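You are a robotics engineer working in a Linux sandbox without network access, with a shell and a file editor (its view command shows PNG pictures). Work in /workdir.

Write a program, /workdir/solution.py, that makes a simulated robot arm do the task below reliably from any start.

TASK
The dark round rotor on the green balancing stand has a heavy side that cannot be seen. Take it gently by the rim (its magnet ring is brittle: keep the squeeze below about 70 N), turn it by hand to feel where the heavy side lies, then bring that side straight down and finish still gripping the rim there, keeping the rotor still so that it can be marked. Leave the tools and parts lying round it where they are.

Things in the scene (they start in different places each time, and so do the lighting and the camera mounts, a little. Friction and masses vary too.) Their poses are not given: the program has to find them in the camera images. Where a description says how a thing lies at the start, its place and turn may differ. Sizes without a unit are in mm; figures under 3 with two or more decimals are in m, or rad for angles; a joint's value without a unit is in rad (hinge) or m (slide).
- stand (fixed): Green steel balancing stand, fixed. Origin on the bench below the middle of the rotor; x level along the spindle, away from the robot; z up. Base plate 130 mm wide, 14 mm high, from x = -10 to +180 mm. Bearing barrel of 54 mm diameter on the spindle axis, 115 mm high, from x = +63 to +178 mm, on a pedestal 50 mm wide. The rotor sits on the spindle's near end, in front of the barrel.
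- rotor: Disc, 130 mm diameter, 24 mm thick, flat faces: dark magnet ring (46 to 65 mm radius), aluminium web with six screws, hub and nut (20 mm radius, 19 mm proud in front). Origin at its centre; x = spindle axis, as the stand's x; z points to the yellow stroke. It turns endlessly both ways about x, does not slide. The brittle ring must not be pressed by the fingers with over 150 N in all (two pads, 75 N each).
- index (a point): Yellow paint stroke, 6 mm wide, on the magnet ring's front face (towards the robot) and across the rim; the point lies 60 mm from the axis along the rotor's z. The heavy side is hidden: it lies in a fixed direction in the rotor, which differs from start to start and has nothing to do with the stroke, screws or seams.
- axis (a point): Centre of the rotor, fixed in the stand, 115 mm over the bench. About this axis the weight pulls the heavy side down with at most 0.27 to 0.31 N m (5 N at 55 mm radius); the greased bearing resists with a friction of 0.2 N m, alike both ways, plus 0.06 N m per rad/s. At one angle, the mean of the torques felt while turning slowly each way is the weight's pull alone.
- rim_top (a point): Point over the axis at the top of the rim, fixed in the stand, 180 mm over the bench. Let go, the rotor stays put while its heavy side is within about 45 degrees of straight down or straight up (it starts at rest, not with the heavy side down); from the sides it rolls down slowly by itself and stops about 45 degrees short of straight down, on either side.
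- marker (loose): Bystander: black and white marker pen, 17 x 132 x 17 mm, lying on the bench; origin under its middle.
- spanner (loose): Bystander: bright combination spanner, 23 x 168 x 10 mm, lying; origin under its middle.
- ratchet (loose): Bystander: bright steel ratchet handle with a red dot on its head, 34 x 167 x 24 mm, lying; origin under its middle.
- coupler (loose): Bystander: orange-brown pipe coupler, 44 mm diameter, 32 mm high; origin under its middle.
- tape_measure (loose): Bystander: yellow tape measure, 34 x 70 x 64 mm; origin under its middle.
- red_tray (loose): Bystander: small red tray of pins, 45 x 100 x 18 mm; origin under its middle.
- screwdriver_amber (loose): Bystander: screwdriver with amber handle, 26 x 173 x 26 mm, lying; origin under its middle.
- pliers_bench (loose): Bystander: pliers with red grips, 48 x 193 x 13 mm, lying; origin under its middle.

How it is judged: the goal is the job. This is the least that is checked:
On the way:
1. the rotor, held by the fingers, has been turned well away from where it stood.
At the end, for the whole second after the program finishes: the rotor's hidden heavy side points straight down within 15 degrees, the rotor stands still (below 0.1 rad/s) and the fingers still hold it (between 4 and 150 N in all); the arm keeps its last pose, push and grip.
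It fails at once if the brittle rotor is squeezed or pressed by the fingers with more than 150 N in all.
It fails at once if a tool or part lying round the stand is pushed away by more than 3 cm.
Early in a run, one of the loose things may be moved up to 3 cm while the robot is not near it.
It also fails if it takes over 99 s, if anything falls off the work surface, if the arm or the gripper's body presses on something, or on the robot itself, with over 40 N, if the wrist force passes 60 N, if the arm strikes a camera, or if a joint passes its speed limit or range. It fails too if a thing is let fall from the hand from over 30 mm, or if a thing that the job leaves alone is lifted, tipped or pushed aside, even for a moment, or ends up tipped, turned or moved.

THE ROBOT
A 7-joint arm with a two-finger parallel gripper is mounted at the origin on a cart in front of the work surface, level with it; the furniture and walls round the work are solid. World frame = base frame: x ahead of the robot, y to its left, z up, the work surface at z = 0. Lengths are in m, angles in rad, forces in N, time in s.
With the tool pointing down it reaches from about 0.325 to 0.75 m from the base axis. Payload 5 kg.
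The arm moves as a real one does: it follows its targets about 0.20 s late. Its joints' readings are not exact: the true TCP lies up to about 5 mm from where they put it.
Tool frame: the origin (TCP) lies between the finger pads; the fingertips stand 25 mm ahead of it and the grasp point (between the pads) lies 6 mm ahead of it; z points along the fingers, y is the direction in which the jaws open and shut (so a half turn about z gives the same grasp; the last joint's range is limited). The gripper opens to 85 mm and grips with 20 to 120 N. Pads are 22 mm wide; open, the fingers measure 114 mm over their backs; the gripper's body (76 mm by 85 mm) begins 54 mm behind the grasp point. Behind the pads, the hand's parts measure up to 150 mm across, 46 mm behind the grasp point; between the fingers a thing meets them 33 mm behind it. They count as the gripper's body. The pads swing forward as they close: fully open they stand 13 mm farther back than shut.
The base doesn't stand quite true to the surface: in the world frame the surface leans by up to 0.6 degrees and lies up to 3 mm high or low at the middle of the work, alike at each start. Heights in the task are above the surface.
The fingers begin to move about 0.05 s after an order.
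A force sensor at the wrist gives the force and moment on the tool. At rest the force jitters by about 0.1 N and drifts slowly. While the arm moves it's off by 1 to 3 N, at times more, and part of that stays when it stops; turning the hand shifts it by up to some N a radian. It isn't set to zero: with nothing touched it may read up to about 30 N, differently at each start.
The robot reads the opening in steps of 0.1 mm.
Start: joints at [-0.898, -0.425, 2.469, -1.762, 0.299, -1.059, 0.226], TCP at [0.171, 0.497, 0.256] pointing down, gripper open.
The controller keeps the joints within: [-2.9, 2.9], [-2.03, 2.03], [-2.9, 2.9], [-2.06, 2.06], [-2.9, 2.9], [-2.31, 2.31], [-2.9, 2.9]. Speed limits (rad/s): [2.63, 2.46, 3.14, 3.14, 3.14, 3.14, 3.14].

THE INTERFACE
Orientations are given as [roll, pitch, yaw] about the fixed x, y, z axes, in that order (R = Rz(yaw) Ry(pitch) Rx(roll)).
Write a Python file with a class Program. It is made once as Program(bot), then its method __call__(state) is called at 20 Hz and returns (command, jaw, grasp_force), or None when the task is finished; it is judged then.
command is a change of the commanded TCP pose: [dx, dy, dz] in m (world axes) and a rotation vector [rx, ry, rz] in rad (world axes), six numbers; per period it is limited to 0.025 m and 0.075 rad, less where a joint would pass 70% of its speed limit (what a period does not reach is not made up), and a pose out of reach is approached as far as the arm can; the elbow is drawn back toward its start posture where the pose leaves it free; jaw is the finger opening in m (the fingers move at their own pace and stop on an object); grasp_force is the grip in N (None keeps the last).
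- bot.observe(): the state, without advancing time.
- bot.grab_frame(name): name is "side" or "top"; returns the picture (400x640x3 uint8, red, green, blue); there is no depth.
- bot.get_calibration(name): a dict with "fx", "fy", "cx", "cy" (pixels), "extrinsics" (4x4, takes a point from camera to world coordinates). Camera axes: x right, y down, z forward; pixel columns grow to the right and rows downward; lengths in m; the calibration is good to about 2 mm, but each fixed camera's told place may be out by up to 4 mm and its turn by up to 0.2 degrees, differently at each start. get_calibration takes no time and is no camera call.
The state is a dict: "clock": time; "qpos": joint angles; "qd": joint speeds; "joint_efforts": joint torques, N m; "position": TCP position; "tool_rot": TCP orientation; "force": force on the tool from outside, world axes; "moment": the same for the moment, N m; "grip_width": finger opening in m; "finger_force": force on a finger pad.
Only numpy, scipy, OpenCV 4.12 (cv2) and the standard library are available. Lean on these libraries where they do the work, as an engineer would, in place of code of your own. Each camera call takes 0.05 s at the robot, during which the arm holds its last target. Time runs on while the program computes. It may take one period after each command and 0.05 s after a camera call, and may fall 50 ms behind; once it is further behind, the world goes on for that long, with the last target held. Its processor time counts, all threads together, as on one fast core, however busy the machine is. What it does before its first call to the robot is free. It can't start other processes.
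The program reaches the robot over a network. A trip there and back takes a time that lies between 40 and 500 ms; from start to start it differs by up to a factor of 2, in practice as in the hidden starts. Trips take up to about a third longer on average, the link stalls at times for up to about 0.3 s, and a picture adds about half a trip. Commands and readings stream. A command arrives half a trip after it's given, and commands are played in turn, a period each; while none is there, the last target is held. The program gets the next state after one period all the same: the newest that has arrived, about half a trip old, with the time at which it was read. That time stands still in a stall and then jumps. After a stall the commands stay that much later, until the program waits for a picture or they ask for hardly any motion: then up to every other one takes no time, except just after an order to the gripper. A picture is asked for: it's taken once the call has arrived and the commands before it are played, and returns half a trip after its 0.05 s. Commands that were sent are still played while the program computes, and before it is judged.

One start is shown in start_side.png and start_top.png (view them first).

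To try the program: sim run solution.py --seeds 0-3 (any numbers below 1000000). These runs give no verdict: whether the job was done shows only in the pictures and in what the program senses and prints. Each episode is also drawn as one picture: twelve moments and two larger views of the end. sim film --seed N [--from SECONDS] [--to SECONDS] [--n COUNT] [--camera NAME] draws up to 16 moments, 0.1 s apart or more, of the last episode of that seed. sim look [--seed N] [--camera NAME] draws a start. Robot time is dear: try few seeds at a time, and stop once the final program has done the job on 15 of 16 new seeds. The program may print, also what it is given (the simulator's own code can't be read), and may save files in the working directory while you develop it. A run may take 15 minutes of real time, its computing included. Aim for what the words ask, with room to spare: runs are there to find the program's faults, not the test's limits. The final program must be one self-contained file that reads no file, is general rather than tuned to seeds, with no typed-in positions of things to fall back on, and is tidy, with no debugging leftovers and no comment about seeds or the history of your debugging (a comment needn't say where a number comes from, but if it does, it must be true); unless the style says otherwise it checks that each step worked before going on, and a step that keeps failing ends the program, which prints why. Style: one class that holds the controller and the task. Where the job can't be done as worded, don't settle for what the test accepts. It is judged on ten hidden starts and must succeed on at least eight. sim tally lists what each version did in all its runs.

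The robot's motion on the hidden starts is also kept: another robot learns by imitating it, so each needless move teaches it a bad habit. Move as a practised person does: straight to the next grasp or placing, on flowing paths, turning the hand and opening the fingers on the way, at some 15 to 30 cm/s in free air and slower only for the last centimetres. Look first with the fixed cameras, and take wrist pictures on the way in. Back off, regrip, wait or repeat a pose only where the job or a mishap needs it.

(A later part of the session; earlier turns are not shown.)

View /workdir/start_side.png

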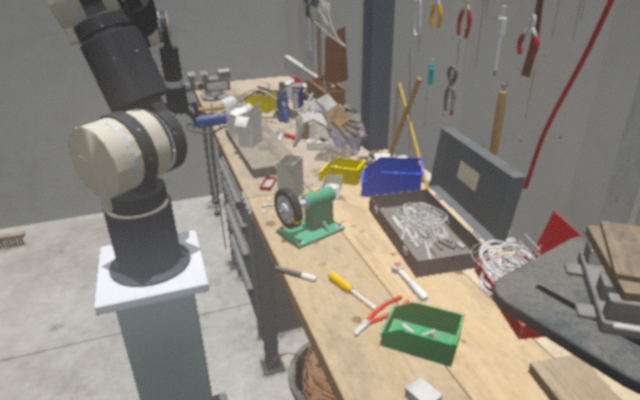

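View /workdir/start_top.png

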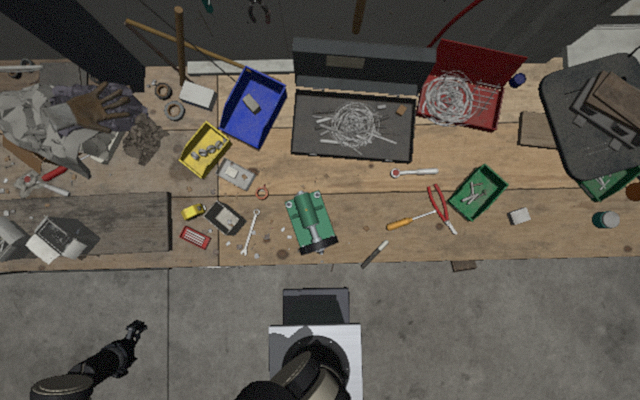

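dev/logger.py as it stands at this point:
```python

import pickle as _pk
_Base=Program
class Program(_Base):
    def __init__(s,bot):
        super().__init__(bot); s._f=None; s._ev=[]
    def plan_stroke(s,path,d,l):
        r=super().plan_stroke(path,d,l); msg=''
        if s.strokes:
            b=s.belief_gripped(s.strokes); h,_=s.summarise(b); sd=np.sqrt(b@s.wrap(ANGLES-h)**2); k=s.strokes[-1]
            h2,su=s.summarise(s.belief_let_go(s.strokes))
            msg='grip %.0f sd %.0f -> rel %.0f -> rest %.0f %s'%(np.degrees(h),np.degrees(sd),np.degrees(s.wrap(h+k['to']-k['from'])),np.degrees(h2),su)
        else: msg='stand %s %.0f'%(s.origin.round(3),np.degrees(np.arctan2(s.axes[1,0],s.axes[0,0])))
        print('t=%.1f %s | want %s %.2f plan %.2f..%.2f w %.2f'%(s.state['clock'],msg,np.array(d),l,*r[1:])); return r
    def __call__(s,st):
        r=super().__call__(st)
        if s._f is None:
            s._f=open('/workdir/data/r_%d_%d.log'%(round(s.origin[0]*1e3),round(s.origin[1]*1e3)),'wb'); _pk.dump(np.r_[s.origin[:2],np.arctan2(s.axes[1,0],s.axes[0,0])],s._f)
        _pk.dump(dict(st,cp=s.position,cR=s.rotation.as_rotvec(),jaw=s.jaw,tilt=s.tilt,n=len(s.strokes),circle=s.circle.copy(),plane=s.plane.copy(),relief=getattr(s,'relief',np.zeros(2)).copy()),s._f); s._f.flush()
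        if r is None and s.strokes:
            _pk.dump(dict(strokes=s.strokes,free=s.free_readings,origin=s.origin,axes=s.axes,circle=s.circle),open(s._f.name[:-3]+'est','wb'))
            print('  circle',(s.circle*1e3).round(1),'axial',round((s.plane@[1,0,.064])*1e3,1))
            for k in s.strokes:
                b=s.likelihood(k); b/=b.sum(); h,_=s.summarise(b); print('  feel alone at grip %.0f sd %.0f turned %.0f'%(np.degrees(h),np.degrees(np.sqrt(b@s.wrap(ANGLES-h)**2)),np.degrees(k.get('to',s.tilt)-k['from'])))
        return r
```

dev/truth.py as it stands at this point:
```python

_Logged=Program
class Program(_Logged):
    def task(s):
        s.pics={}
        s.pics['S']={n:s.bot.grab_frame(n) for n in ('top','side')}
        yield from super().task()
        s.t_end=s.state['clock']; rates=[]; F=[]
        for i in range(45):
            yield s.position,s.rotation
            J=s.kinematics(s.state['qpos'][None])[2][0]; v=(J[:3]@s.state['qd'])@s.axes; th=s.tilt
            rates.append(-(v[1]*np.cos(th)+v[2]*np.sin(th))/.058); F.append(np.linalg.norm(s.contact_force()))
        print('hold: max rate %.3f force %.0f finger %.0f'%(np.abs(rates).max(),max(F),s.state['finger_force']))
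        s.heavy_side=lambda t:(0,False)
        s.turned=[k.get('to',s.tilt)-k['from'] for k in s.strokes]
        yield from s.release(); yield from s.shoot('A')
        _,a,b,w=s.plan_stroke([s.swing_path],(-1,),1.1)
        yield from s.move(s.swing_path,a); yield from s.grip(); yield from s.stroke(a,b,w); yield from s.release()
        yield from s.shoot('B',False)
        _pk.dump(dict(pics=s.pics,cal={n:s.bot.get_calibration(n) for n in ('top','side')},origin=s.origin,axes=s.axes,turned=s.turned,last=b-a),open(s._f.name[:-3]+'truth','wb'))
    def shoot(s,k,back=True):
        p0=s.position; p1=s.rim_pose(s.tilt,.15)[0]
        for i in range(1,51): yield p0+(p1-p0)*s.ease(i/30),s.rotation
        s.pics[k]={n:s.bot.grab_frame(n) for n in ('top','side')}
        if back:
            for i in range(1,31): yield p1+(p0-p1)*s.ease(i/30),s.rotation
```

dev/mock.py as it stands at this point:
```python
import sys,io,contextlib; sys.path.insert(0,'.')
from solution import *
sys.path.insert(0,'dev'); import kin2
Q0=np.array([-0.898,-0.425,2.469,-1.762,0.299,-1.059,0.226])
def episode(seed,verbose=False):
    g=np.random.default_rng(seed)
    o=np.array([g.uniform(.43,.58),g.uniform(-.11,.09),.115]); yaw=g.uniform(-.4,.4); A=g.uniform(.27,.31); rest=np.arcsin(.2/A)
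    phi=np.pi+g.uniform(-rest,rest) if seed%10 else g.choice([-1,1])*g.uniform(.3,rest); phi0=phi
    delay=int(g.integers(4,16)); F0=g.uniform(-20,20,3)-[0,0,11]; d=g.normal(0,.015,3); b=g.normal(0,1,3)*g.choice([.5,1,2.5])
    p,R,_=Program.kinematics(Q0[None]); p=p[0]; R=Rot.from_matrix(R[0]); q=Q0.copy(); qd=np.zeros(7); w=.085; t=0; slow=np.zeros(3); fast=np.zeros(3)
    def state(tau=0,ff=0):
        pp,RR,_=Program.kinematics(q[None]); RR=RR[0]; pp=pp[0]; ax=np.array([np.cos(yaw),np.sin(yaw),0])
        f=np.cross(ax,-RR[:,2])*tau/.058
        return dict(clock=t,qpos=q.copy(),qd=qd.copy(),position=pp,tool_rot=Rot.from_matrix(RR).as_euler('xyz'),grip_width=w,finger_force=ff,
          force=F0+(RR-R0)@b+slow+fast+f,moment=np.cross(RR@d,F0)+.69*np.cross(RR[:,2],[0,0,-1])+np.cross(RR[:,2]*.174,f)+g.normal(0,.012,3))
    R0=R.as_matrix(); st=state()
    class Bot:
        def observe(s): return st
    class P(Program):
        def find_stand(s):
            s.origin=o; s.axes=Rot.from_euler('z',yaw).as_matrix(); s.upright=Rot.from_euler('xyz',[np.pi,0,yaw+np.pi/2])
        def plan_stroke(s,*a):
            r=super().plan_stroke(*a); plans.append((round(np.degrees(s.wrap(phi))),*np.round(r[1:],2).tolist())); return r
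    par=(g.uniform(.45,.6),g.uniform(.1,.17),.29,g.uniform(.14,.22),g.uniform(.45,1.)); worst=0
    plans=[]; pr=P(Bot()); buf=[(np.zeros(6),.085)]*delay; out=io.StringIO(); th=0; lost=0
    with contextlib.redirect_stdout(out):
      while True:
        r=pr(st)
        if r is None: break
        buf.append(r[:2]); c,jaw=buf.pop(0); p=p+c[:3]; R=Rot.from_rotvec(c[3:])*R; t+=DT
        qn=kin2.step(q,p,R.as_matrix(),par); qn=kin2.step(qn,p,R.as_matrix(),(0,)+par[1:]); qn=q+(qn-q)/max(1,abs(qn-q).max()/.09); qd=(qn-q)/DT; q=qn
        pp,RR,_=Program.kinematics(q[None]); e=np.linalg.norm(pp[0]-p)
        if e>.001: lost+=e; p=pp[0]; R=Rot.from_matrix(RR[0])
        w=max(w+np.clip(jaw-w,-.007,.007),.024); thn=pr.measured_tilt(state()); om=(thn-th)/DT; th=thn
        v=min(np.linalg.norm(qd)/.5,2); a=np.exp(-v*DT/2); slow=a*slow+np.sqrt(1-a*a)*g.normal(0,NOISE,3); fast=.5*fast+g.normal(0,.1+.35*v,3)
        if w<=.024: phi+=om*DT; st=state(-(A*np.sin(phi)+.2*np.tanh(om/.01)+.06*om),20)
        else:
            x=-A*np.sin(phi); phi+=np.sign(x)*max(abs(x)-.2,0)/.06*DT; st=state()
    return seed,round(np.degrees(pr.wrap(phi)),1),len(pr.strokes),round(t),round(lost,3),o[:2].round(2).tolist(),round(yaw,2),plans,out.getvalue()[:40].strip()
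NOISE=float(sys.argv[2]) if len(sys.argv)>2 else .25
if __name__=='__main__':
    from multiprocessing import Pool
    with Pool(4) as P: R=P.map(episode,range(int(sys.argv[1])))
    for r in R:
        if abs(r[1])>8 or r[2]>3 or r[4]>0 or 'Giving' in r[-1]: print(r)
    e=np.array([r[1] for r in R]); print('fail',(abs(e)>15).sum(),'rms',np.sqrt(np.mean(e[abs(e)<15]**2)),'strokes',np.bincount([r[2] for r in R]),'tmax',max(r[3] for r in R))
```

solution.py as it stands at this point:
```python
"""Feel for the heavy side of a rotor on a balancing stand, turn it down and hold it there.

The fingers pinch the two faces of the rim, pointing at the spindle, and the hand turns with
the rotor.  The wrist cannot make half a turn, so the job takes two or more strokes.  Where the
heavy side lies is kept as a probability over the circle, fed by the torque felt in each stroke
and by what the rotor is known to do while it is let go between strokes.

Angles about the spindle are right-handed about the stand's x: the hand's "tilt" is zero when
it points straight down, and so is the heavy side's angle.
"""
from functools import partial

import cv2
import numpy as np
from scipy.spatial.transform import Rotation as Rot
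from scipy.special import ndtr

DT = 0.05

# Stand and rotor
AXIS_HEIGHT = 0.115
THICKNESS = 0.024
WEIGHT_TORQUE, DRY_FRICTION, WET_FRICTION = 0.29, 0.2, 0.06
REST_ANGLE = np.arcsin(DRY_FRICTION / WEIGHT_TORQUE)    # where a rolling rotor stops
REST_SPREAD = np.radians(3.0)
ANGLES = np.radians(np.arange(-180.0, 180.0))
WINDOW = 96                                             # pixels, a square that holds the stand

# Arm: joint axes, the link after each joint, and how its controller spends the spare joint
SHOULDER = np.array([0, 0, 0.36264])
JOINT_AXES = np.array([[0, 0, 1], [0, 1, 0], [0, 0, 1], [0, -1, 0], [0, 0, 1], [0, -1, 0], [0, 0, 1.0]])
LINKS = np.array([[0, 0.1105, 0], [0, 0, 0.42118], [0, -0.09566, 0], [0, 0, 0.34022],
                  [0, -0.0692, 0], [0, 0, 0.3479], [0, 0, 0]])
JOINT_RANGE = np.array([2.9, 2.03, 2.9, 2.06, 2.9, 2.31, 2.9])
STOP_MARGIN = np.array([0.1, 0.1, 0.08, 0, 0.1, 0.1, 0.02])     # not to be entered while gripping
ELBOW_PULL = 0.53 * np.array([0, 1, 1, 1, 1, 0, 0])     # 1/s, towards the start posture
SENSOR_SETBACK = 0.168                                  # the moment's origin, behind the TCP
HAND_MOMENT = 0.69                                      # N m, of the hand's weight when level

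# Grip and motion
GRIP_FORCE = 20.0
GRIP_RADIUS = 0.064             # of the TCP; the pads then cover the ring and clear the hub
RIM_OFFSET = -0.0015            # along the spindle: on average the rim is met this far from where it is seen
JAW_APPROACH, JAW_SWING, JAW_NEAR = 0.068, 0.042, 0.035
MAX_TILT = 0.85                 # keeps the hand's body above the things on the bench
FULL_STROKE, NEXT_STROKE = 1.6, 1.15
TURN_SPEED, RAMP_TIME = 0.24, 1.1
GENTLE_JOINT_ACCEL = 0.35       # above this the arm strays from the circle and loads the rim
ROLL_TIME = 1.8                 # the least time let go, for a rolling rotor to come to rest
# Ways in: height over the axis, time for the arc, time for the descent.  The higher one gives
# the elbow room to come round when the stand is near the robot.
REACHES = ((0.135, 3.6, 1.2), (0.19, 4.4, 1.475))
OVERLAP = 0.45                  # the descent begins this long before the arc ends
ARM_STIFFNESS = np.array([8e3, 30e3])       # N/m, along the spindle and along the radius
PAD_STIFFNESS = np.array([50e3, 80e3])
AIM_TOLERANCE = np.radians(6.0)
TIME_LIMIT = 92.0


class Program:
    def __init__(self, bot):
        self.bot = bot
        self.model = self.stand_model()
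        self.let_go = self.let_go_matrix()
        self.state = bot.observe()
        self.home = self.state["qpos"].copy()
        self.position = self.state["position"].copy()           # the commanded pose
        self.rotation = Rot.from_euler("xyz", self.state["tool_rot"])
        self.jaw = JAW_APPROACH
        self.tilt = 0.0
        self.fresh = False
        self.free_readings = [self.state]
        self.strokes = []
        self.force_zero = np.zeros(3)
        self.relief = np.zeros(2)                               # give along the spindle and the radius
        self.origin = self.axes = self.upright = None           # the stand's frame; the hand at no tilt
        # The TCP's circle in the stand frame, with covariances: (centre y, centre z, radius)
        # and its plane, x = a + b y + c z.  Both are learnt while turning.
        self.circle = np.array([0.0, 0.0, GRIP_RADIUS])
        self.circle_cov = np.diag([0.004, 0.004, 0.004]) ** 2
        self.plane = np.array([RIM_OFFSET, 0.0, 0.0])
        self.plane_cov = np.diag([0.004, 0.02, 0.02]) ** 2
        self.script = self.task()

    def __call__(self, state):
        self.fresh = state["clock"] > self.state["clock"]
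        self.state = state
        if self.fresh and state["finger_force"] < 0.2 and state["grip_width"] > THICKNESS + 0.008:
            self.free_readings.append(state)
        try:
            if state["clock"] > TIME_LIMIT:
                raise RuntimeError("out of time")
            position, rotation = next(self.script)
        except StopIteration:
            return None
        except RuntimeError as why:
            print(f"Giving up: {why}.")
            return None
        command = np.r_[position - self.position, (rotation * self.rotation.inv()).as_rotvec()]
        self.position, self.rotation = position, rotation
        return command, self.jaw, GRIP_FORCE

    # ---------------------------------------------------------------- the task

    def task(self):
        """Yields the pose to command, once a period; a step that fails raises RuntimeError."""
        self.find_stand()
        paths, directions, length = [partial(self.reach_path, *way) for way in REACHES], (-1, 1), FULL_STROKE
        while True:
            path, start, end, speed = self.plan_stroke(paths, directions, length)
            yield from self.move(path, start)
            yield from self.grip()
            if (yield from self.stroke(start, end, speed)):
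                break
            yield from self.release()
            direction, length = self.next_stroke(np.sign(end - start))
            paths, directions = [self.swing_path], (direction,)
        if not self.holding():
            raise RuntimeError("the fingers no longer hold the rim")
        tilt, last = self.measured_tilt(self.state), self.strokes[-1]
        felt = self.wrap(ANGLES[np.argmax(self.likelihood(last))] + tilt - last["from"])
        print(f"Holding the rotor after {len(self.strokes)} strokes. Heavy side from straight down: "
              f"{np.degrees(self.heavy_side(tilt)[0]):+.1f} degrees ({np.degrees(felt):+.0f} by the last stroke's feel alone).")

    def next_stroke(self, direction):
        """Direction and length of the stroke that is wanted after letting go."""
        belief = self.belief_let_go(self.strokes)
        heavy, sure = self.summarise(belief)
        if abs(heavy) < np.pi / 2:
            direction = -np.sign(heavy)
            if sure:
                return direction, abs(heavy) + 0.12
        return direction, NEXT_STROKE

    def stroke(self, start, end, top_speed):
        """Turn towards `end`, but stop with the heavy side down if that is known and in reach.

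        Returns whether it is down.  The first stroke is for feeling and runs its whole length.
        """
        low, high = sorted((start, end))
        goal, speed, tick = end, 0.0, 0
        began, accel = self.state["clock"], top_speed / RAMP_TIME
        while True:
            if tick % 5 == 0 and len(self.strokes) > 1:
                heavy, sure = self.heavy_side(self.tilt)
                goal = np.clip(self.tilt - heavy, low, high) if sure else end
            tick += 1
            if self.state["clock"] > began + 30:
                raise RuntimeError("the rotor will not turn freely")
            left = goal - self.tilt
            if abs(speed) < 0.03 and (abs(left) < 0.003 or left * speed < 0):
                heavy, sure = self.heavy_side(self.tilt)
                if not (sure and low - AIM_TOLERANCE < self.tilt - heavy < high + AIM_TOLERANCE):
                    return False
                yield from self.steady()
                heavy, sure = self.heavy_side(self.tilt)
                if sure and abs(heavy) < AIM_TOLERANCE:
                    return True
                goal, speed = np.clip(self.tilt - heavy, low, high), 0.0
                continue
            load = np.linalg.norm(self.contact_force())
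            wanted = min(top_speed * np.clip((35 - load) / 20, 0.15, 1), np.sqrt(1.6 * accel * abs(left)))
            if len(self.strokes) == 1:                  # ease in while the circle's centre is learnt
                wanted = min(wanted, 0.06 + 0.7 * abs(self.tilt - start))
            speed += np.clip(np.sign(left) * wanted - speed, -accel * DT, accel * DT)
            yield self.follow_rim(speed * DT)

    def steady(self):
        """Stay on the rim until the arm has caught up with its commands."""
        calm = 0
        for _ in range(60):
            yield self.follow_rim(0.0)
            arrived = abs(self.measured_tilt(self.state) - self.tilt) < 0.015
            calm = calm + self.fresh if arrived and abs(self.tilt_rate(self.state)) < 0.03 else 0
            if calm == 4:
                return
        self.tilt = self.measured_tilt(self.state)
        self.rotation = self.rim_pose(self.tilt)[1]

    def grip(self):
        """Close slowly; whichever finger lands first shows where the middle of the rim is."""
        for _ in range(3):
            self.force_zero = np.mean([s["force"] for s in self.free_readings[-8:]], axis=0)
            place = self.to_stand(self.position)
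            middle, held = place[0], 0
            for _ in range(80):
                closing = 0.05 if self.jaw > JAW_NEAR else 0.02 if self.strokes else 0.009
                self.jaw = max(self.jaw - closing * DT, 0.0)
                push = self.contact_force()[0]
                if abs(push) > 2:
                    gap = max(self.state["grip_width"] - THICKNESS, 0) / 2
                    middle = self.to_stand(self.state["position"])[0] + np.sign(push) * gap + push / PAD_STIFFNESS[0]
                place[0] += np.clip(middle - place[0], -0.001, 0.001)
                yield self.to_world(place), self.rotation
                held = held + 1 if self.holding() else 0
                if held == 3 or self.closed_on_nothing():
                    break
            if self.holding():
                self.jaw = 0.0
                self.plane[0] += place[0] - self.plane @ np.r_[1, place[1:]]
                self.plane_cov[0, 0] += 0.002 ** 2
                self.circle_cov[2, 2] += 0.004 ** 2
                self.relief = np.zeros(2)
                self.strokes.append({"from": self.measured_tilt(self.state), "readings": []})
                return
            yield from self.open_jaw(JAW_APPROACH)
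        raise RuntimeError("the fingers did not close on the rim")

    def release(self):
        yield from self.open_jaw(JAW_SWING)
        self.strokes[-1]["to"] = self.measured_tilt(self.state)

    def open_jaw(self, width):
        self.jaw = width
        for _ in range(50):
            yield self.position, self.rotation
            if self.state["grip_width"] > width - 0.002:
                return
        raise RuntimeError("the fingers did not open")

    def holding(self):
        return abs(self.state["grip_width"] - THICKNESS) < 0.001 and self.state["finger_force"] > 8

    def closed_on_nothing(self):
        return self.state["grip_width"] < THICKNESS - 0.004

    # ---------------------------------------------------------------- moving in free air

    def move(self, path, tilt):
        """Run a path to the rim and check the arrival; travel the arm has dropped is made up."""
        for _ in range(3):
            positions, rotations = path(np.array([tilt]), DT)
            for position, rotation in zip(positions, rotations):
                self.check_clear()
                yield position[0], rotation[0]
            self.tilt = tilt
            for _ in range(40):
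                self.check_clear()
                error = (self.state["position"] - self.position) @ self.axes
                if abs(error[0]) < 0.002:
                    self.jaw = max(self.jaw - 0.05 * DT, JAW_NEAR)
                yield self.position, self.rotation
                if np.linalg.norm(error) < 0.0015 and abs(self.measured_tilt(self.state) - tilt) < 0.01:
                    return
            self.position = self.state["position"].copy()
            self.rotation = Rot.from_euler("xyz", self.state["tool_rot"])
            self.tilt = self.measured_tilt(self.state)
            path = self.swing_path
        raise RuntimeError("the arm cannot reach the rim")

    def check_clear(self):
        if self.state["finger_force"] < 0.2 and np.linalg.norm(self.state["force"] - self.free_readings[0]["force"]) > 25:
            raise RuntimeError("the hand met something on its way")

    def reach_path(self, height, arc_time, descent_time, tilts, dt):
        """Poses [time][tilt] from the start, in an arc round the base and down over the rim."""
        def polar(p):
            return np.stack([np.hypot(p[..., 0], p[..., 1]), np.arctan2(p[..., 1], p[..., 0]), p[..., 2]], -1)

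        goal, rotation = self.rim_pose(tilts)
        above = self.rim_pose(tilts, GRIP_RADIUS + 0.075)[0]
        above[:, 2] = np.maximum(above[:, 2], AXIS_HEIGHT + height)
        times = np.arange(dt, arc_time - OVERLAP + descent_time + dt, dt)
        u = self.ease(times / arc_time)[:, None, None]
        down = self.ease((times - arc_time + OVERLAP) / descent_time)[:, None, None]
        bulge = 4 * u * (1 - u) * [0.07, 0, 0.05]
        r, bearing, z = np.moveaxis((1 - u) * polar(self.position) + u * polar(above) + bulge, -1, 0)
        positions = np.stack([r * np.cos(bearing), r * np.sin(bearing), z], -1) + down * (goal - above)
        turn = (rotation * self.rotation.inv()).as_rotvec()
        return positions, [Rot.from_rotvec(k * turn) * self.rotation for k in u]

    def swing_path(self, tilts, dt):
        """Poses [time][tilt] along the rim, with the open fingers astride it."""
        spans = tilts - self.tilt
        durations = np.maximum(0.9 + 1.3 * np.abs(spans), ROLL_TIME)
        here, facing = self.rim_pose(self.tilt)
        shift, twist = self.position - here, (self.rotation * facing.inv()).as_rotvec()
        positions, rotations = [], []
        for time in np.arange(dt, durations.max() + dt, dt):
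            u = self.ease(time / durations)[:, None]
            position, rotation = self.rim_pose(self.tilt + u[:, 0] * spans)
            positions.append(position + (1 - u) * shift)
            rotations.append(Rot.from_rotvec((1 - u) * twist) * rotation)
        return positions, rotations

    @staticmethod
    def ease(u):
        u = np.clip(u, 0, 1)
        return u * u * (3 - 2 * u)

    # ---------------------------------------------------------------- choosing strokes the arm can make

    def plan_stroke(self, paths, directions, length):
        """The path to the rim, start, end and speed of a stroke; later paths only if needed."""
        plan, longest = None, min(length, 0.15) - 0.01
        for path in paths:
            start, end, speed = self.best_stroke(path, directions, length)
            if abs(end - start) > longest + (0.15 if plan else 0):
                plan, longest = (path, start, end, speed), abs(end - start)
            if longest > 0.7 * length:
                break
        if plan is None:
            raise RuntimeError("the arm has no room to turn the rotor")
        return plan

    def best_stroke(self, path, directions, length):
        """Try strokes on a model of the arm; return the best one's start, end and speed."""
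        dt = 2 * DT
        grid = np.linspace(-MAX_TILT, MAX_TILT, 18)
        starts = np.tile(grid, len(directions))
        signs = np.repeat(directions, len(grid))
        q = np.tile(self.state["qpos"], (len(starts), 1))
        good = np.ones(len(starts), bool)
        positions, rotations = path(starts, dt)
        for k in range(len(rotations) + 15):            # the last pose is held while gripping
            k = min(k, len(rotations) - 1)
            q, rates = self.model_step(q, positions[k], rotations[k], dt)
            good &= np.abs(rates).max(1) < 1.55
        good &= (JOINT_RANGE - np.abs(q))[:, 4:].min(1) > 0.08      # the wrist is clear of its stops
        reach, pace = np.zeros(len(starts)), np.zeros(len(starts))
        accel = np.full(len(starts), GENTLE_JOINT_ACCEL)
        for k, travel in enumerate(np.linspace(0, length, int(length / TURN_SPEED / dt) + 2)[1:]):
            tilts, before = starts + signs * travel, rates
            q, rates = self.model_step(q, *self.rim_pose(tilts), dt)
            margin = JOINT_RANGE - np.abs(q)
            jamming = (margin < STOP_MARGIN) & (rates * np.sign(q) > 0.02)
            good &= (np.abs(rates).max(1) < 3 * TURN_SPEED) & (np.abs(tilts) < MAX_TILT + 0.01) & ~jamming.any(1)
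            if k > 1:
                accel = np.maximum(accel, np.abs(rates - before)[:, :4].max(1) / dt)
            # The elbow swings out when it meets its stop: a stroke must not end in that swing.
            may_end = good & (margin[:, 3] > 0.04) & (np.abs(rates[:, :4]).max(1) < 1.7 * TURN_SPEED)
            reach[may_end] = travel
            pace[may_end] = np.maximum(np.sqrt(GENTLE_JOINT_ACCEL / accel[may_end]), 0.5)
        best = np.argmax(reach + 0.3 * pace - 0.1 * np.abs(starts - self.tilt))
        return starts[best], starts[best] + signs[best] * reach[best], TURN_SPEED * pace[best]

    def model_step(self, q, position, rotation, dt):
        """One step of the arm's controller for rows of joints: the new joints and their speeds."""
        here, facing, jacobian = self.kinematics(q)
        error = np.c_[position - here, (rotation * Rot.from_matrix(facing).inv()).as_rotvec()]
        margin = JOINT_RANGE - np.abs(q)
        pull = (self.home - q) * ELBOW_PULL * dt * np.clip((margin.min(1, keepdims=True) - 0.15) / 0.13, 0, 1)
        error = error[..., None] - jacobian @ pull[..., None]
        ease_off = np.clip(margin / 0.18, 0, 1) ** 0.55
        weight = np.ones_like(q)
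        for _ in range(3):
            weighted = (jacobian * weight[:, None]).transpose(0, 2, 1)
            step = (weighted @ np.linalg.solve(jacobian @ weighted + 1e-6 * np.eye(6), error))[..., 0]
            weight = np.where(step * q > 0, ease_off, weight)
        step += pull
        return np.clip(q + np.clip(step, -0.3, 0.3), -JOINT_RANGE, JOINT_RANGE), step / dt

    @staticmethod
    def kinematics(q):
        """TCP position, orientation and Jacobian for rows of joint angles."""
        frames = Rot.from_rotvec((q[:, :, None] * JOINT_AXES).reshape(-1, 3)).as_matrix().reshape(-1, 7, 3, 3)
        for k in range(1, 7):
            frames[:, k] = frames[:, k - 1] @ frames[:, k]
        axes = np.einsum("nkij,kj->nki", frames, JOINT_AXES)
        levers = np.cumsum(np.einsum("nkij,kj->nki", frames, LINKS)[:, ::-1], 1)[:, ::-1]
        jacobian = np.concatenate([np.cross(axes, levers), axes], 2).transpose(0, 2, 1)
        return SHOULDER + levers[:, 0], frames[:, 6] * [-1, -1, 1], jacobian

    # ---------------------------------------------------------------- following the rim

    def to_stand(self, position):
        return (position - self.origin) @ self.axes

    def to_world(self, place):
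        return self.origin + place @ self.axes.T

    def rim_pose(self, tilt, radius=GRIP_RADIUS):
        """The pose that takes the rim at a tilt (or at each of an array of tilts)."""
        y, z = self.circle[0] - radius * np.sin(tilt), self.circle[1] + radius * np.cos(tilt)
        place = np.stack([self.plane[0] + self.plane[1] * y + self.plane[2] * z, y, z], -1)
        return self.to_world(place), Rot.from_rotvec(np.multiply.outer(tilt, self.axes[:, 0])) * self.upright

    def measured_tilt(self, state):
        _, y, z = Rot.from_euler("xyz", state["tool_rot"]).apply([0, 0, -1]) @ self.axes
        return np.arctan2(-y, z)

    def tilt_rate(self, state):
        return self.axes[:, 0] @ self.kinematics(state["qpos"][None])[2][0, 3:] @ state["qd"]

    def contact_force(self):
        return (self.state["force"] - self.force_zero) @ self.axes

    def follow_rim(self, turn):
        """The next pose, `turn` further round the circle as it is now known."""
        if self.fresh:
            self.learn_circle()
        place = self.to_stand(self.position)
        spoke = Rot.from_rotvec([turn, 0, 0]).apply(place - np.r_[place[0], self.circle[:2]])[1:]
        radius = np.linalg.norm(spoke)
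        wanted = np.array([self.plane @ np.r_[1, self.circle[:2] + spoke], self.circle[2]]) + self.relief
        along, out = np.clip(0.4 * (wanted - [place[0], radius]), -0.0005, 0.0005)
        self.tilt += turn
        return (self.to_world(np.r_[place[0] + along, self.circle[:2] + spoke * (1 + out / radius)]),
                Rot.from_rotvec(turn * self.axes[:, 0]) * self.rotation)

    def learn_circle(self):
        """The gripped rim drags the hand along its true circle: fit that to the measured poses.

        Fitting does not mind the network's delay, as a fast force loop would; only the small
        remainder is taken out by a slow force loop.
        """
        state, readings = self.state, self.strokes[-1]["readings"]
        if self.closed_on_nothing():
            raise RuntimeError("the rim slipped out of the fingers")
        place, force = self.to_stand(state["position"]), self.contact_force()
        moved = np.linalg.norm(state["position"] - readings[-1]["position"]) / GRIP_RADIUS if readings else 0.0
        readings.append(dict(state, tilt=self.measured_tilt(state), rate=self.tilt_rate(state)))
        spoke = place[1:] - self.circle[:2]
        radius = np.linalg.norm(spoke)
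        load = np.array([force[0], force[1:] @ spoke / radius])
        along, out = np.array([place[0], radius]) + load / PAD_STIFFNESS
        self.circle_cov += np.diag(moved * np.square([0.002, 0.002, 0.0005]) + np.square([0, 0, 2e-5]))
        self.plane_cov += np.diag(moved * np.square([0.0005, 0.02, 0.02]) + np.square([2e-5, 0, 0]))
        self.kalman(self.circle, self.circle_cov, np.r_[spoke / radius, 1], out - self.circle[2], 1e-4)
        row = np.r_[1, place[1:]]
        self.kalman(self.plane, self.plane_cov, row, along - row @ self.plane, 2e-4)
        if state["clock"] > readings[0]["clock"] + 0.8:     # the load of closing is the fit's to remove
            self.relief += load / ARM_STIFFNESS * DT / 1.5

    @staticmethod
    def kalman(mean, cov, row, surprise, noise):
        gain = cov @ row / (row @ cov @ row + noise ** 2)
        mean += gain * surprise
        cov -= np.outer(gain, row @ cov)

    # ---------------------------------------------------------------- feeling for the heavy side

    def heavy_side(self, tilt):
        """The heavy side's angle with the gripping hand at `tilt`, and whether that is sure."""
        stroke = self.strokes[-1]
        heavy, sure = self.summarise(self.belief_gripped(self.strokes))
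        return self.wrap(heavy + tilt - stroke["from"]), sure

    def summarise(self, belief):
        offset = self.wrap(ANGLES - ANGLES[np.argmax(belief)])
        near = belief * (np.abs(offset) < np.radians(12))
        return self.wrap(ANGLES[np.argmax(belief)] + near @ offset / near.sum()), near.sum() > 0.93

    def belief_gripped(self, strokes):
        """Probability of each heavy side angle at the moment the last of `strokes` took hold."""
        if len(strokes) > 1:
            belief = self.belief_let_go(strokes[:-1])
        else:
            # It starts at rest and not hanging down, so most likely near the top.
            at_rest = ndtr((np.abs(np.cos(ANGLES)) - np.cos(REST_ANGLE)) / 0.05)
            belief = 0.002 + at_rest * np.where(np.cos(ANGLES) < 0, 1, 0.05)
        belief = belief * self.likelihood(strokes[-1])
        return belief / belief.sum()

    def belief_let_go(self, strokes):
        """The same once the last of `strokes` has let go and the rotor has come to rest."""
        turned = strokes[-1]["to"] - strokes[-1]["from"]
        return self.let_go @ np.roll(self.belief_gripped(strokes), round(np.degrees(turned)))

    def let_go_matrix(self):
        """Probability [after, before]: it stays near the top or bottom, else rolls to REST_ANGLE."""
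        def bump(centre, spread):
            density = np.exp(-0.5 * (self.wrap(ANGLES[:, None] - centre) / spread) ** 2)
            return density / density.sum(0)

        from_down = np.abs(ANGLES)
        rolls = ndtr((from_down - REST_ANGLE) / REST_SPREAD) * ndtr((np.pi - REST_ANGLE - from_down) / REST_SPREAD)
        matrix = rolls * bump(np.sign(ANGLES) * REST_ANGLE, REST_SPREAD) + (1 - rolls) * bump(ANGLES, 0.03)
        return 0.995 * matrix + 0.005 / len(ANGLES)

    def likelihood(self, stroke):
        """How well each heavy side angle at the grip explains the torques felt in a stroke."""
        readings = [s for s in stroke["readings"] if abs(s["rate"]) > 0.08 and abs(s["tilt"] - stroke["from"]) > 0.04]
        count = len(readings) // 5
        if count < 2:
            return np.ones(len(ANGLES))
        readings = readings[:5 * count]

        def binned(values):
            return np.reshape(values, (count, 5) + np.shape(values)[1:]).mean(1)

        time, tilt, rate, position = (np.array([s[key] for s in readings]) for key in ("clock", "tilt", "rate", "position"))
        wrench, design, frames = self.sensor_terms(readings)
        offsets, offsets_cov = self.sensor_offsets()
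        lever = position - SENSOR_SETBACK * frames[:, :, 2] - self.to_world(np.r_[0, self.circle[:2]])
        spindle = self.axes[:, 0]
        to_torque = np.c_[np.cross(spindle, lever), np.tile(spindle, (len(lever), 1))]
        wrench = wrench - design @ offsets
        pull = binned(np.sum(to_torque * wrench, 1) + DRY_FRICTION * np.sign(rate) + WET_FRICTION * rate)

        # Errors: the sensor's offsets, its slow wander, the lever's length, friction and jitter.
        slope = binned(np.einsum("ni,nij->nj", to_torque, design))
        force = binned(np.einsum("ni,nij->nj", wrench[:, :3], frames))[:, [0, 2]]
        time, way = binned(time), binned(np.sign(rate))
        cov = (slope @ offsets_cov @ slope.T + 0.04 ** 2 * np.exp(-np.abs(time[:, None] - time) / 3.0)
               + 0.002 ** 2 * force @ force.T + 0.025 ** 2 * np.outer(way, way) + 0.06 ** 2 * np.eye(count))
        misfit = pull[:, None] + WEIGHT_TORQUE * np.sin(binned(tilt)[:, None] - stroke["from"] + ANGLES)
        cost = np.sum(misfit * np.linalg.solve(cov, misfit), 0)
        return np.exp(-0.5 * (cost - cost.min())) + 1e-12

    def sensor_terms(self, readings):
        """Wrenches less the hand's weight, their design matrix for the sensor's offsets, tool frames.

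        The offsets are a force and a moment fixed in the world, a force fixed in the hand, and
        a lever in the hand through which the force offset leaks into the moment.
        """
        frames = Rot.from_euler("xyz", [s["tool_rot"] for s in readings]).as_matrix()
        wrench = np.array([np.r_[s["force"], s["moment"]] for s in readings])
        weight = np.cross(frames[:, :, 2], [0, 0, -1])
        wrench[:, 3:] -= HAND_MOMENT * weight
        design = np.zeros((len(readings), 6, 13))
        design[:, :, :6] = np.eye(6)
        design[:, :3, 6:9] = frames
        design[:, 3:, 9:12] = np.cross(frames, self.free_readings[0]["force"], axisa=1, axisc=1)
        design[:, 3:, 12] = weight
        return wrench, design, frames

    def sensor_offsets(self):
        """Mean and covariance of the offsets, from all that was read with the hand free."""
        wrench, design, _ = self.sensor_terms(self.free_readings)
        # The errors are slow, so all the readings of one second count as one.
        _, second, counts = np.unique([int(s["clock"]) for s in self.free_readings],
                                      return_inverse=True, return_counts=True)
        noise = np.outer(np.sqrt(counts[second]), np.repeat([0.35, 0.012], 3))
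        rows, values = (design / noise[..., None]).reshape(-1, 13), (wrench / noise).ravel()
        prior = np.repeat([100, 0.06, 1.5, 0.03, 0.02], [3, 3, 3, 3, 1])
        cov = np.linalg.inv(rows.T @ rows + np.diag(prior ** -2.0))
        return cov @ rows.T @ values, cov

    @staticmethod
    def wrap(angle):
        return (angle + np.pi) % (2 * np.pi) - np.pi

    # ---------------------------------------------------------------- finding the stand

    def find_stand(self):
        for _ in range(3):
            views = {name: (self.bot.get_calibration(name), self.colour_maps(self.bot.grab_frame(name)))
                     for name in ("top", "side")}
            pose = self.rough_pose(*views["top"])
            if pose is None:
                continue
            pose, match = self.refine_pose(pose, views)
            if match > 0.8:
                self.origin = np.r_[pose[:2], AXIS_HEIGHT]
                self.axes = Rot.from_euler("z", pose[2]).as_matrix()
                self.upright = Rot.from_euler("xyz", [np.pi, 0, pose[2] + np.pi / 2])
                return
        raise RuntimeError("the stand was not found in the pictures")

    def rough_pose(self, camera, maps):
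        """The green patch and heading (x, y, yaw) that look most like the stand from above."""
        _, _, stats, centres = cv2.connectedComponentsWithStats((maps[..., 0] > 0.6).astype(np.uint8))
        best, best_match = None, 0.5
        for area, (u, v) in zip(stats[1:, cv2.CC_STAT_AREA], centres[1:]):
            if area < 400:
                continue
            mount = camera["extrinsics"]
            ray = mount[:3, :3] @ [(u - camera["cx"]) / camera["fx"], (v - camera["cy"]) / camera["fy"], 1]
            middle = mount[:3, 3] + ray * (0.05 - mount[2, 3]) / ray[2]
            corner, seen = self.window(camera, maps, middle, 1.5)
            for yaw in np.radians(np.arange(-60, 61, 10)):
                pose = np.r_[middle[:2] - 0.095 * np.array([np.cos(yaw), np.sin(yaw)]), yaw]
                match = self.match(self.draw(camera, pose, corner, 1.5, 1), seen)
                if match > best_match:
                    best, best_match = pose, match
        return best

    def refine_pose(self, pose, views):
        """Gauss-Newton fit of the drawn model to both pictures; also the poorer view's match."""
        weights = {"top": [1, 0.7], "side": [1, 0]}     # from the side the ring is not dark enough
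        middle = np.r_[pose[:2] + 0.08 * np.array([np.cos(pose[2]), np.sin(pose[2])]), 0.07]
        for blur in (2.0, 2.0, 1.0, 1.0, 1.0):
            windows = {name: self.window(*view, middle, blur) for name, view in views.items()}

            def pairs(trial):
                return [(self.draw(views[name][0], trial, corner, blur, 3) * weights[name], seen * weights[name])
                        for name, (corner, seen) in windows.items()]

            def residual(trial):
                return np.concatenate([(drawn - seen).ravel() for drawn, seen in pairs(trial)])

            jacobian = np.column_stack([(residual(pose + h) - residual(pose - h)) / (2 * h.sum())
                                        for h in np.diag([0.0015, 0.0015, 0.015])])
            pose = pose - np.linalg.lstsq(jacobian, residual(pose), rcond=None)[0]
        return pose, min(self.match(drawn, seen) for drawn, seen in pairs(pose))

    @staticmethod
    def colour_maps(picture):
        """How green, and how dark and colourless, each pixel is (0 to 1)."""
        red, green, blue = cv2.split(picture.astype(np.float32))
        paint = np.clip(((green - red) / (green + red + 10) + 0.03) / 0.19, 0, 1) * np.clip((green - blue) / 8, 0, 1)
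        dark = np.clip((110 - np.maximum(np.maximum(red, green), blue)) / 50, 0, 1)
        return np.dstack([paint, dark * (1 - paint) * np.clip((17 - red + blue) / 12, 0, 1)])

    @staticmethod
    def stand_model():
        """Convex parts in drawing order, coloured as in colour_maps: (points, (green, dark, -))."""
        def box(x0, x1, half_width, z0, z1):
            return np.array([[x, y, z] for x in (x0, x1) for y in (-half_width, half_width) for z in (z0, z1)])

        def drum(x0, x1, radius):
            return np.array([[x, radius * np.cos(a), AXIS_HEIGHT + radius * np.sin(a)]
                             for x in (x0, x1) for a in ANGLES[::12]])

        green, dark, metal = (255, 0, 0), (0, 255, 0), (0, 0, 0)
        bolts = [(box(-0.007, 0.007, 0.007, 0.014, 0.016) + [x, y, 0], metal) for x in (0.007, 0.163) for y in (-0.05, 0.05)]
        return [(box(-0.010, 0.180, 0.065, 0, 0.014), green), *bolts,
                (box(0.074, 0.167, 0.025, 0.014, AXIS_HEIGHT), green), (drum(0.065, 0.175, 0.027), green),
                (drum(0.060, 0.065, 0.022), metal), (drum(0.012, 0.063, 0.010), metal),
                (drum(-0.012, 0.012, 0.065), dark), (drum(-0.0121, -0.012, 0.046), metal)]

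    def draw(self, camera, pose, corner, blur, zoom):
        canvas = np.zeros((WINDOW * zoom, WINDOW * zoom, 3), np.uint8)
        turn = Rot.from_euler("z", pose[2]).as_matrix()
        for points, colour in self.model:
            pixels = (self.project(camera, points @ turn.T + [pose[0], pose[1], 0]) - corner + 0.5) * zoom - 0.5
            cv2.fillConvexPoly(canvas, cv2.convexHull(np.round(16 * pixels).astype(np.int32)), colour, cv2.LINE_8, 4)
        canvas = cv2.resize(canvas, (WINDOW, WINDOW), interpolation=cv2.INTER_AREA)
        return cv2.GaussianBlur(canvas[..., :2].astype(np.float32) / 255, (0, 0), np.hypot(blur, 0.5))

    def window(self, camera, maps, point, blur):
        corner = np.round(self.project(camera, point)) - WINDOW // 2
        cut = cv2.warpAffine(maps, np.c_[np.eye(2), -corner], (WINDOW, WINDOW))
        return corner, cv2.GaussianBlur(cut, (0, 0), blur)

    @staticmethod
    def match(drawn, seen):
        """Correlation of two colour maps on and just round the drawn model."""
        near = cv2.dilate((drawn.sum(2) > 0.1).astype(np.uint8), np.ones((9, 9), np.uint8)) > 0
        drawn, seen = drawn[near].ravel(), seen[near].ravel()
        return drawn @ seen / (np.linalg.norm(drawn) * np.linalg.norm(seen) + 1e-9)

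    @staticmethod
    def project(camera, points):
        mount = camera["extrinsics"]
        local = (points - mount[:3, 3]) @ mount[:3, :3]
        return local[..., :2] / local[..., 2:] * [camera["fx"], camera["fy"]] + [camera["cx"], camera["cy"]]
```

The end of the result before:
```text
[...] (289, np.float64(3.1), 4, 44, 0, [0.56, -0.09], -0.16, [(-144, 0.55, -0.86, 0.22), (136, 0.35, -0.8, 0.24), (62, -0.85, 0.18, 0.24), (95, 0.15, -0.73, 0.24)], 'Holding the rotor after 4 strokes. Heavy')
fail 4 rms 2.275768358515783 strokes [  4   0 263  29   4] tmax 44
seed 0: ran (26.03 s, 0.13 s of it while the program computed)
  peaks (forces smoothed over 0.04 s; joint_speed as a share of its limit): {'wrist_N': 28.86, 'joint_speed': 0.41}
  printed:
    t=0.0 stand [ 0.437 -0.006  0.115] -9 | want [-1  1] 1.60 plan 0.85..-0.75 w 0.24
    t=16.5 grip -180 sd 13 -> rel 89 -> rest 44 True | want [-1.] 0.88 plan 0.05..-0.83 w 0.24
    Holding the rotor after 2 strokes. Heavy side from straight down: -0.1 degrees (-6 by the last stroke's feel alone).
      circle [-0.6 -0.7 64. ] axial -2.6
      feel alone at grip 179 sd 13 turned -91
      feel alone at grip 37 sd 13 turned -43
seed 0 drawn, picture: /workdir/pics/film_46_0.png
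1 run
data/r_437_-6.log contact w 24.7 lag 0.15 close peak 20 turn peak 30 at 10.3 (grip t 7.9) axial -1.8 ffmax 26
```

```bash
cd /workdir; python3 - <<'E'
s=open('solution.py').read()
def rep(a,b):
    global s
    assert s.count(a)==1,a
    s=s.replace(a,b)
rep("            good &= np.abs(rates).max(1) < 1.55\n","            good &= (np.abs(rates).max(1) < 1.55) & ((np.abs(q[:, 3]) < JOINT_RANGE[3] - ELBOW_MARGIN) | (rates[:, 3] * q[:, 3] < 0))\n")
rep("STOP_MARGIN =","ELBOW_MARGIN = 0.02                                     # kept from the elbow's stop in free air\nSTOP_MARGIN =")
rep('''        paths, directions, length = [partial(self.reach_path, *way) for way in REACHES], (-1, 1), FULL_STROKE
        while True:
            path, start, end, speed = self.plan_stroke(paths, directions, length)
            yield from self.move(path, start)
''','''        directions, length = (-1, 1), FULL_STROKE
        while True:
            start, end, speed = yield from self.go_to_rim(directions, length)
''')
rep("paths, directions = [self.swing_path], (direction,)","directions = (direction,)")
a=s.index("    def move(self"); b=s.index("    def check_clear")
s=s[:a]+'''    def go_to_rim(self, directions, length):
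        """Plan a stroke and bring the open fingers to its start; returns start, end and speed."""
        for _ in range(3):
            path, start, end, speed = self.plan_stroke(directions, length)
            if (yield from self.move(path, start)):
                return start, end, speed
            for _ in range(30):                         # the arm dropped some travel: start from where it is
                yield self.position, self.rotation
            self.position = self.state["position"].copy()
            self.rotation = Rot.from_euler("xyz", self.state["tool_rot"])
            self.tilt = self.measured_tilt(self.state)
        raise RuntimeError("the arm cannot reach the rim")

    def move(self, path, tilt):
        """Run a path to the rim; returns whether the hand kept to it and arrived."""
        positions, rotations = path(np.array([tilt]), DT)
        track = np.vstack([self.position, *positions])
        for position, rotation in zip(positions, rotations):
            self.check_clear()
            if np.linalg.norm(track - self.state["position"], axis=1).min() > 0.02:
                return False
            yield position[0], rotation[0]
        self.tilt = tilt
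        for _ in range(40):
            self.check_clear()
            error = (self.state["position"] - self.position) @ self.axes
            if abs(error[0]) < 0.002:
                self.jaw = max(self.jaw - 0.05 * DT, JAW_NEAR)
            yield self.position, self.rotation
            if np.linalg.norm(error) < 0.0015 and abs(self.measured_tilt(self.state) - tilt) < 0.01:
                return True
        return False

'''+s[b:]
rep('''    def plan_stroke(self, paths, directions, length):
        """The path to the rim, start, end and speed of a stroke; later paths only if needed."""
''','''    def plan_stroke(self, directions, length):
        """The path to the rim, and the stroke's start, end and speed."""
        place = self.to_stand(self.position)
        astride = abs(place[0]) < 0.025 and np.linalg.norm(place[1:]) < GRIP_RADIUS + 0.04
        paths = [self.swing_path] if astride else [partial(self.reach_path, *way) for way in REACHES]
''')
open('solution.py','w').write(s)
s=open('dev/logger.py').read(); s=s.replace("(s,path,d,l)","(s,d,l)").replace("(path,d,l)","(d,l)"); open('dev/logger.py','w').write(s)
s=open('dev/truth.py').read(); rep("[s.swing_path],",""); open('dev/truth.py','w').write(s)
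s=open('dev/mock.py').read(); rep("g.uniform(.43,.58)","g.uniform(.43,XMAX)"); rep("NOISE=float","XMAX=float(sys.argv[3])\nNOISE=float"); rep("r[2]>3 or r[4]>0 ","r[2]>4 or r[4]>.004 "); open('dev/mock.py','w').write(s)
E
OMP_NUM_THREADS=1 python3 dev/mock.py 240 0.25 0.465| cut -c1-300
```

```text
(2, np.float64(8.5), 3, 28, 0, [0.44, -0.05], 0.25, [(-171, 0.65, 0.1, 0.24), (158, 0.75, 0.08, 0.23), (113, 0.75, 0.08, 0.23)], 'Holding the rotor after 3 strokes. Heavy')
(8, np.float64(-2.3), 5, 36, 0, [0.44, 0.09], -0.15, [(-149, -0.25, -0.85, 0.24), (177, -0.25, -0.85, 0.24), (142, -0.25, -0.85, 0.24), (95, -0.25, -0.85, 0.24), (7, -0.55, -0.84, 0.24)], 'Holding the rotor after 5 strokes. Heavy')
(14, np.float64(91.5), 1, 20, 0, [0.46, -0.04], 0.16, [(-168, 0.65, -0.85, 0.12)], 'Giving up: the arm has no room to turn t')
(18, np.float64(4.8), 6, 50, 0, [0.44, 0.03], -0.18, [(-136, -0.35, -0.85, 0.24), (-165, -0.35, -0.85, 0.24), (167, -0.35, -0.85, 0.24), (138, -0.35, -0.85, 0.24), (100, -0.35, -0.85, 0.24), (18, -0.35, -0.85, 0.24)], 'Holding the rotor after 6 strokes. Heavy')
(52, np.float64(8.2), 3, 27, 0, [0.45, 0.0], 0.02, [(-175, 0.75, -0.85, 0.24), (83, -0.45, -0.85, 0.24), (25, -0.55, -0.84, 0.24)], 'Holding the rotor after 3 strokes. Heavy')
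(58, np.float64(1.0), 5, 44, 0, [0.44, 0.07], -0.21, [(-148, -0.25, -0.85, 0.24), (178, -0.25, -0.85, 0.24), (143, -0.25, -0.85, 0.24), (99, -0.25, -0.85, 0.24), (12, -0.55, -0.86, 0.24)], 'Holding the rotor after 5 strokes. Heavy')
(69, np.float64(72.8), 1, 22, 0, [0.45, -0.0], 0.29, [(178, 0.75, -0.85, 0.12)], 'Giving up: the arm has no room to turn t')
(71, np.float64(55.2), 1, 21, 0, [0.44, -0.0], 0.21, [(155, 0.75, -0.85, 0.12)], 'Giving up: the arm has no room to turn t')
(86, np.float64(70.9), 1, 17, 0, [0.45, -0.07], 0.09, [(168, 0.65, -0.85, 0.17)], 'Giving up: the arm has no room to turn t')
(95, np.float64(2.6), 5, 39, 0, [0.45, 0.07], -0.22, [(172, -0.25, -0.85, 0.24), (138, -0.25, -0.85, 0.24), (92, -0.25, -0.85, 0.24), (10, -0.25, -0.85, 0.24), (-24, -0.85, -0.2, 0.24)], 'Holding the rotor after 5 strokes. Heavy')
(102, np.float64(7.5), 6, 49, 0, [0.44, 0.01], 0.26, [(-163, 0.85, 0.09, 0.24), (153, 0.35, -0.8, 0.12), (76, -0.65, -0.82, 0.24), (36, -0.65, -0.82, 0.24), (26, -0.65, -0.81, 0.24), (17, -0.65, -0.82, 0.24)], 'Giving up: the arm has no room to turn t')
(111, np.float64(0.8), 5, 43, 0, [0.44, -0.08], 0.0, [(-157, 0.65, -0.85, 0.14), (106, -0.65, -0.84, 0.24), (32, -0.65, -0.84, 0.24), (21, -0.65, -0.84, 0.24), (10, -0.55, -0.84, 0.24)], 'Holding the rotor after 5 strokes. Heavy')
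(117, np.float64(1.4), 5, 36, 0, [0.46, -0.08], 0.08, [(-179, 0.65, -0.85, 0.21), (83, -0.65, -0.84, 0.24), (34, -0.65, -0.84, 0.24), (23, -0.65, -0.84, 0.24), (12, -0.65, -0.84, 0.24)], 'Holding the rotor after 5 strokes. Heavy')
(124, np.float64(70.1), 2, 28, 0, [0.46, 0.05], 0.38, [(-167, 0.85, 0.04, 0.24), (147, 0.25, -0.85, 0.12)], 'Giving up: the arm has no room to turn t')
(139, np.float64(-2.8), 5, 40, 0, [0.44, 0.01], -0.29, [(-138, -0.35, -0.85, 0.24), (-166, -0.85, -0.32, 0.24), (-136, -0.85, -0.32, 0.24), (-97, -0.85, -0.33, 0.24), (-17, -0.75, -0.38, 0.24)], 'Holding the rotor after 5 strokes. Heavy')
(148, np.float64(-0.9), 5, 44, 0, [0.45, -0.0], 0.19, [(170, 0.75, -0.85, 0.12), (67, -0.65, -0.84, 0.24), (31, -0.65, -0.84, 0.24), (21, -0.65, -0.86, 0.24), (9, -0.65, -0.85, 0.24)], 'Holding the rotor after 5 strokes. Heavy')
(150, np.float64(-0.9), 5, 39, 0, [0.43, 0.08], 0.23, [(37, 0.85, 0.37, 0.24), (10, 0.85, 0.37, 0.24), (-17, 0.35, 0.73, 0.24), (5, 0.85, 0.37, 0.24), (-23, 0.35, 0.73, 0.24)], 'Holding the rotor after 5 strokes. Heavy')
(151, np.float64(72.7), 1, 21, 0, [0.45, -0.04], 0.17, [(178, 0.75, -0.85, 0.12)], 'Giving up: the arm has no room to turn t')
(152, np.float64(-1.9), 5, 41, 0, [0.44, -0.06], -0.36, [(-176, -0.45, -0.86, 0.24), (160, -0.45, -0.86, 0.24), (137, -0.45, -0.86, 0.24), (103, -0.45, -0.85, 0.24), (20, -0.45, -0.85, 0.24)], 'Holding the rotor after 5 strokes. Heavy')
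(154, np.float64(3.2), 5, 40, 0, [0.45, 0.02], -0.24, [(-143, -0.35, -0.85, 0.24), (-171, -0.35, -0.85, 0.24), (160, -0.35, -0.85, 0.24), (130, -0.35, -0.85, 0.24), (17, -0.45, -0.8, 0.24)], 'Holding the rotor after 5 strokes. Heavy')
(163, np.float64(65.7), 1, 19, 0, [0.46, -0.1], 0.05, [(159, 0.55, -0.86, 0.13)], 'Giving up: the arm has no room to turn t')
(166, np.float64(-2.8), 6, 44, 0, [0.46, -0.08], 0.16, [(-140, 0.65, -0.09, 0.21), (178, -0.05, 0.5, 0.2), (-150, 0.05, 0.46, 0.23), (-123, 0.05, 0.43, 0.24), (-24, 0.05, 0.42, 0.24), (-3, 0.75, -0.3, 0.24)], 'Holding the rotor after 6 strokes. Heavy')
(174, np.float64(1.2), 5, 46, 0, [0.46, 0.06], 0.34, [(146, 0.75, -0.85, 0.12), (50, -0.65, -0.84, 0.24), (33, -0.65, -0.84, 0.24), (23, -0.65, -0.84, 0.24), (12, -0.65, -0.86, 0.24)], 'Holding the rotor after 5 strokes. Heavy')
(179, np.float64(4.4), 5, 43, 0, [0.46, 0.08], 0.37, [(-158, 0.75, -0.85, 0.12), (101, -0.65, -0.84, 0.24), (36, -0.65, -0.84, 0.24), (25, -0.65, -0.84, 0.24), (14, -0.65, -0.85, 0.24)], 'Holding the rotor after 5 strokes. Heavy')
(186, np.float64(67.1), 2, 27, 0, [0.45, 0.02], 0.3, [(-171, 0.85, 0.04, 0.23), (143, 0.25, -0.85, 0.12)], 'Giving up: the arm has no room to turn t')
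(188, np.float64(-0.3), 5, 47, 0, [0.43, 0.03], 0.27, [(-161, 0.85, -0.75, 0.12), (95, -0.65, -0.84, 0.24), (32, -0.65, -0.84, 0.24), (21, -0.65, -0.84, 0.24), (10, -0.65, -0.85, 0.24)], 'Holding the rotor after 5 strokes. Heavy')
(192, np.float64(2.2), 5, 41, 0, [0.45, 0.01], -0.39, [(-136, -0.25, -0.85, 0.24), (-171, -0.25, -0.85, 0.24), (155, -0.25, -0.85, 0.24), (115, -0.25, -0.85, 0.24), (13, -0.55, -0.85, 0.24)], 'Holding the rotor after 5 strokes. Heavy')
(193, np.float64(50.9), 1, 22, 0, [0.45, -0.06], 0.16, [(140, 0.65, -0.85, 0.12)], 'Giving up: the arm has no room to turn t')
(196, np.float64(49.8), 1, 16, 0, [0.46, -0.03], 0.18, [(148, 0.75, -0.85, 0.22)], 'Giving up: the arm has no room to turn t')
(218, np.float64(-1.4), 5, 42, 0, [0.46, 0.01], 0.24, [(151, 0.75, -0.85, 0.12), (53, -0.65, -0.84, 0.24), (32, -0.65, -0.84, 0.24), (21, -0.65, -0.84, 0.24), (10, -0.65, -0.86, 0.24)], 'Holding the rotor after 5 strokes. Heavy')
(224, np.float64(0.9), 5, 41, 0, [0.45, -0.06], 0.09, [(-153, 0.65, -0.85, 0.12), (116, -0.55, -0.84, 0.24), (30, -0.55, -0.84, 0.24), (14, -0.55, -0.84, 0.24), (-2, -0.85, 0.3, 0.24)], 'Holding the rotor after 5 strokes. Heavy')
(226, np.float64(66.4), 2, 27, 0, [0.45, 0.03], 0.36, [(-171, 0.85, 0.04, 0.24), (143, 0.25, -0.85, 0.12)], 'Giving up: the arm has no room to turn t')
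(238, np.float64(108.8), 1, 22, 0, [0.44, 0.06], 0.36, [(-150, 0.85, -0.75, 0.12)], 'Giving up: the arm has no room to turn t')
fail 12 rms 2.722236245339224 strokes [  0   9  65 122  25  16   3] tmax 50
```

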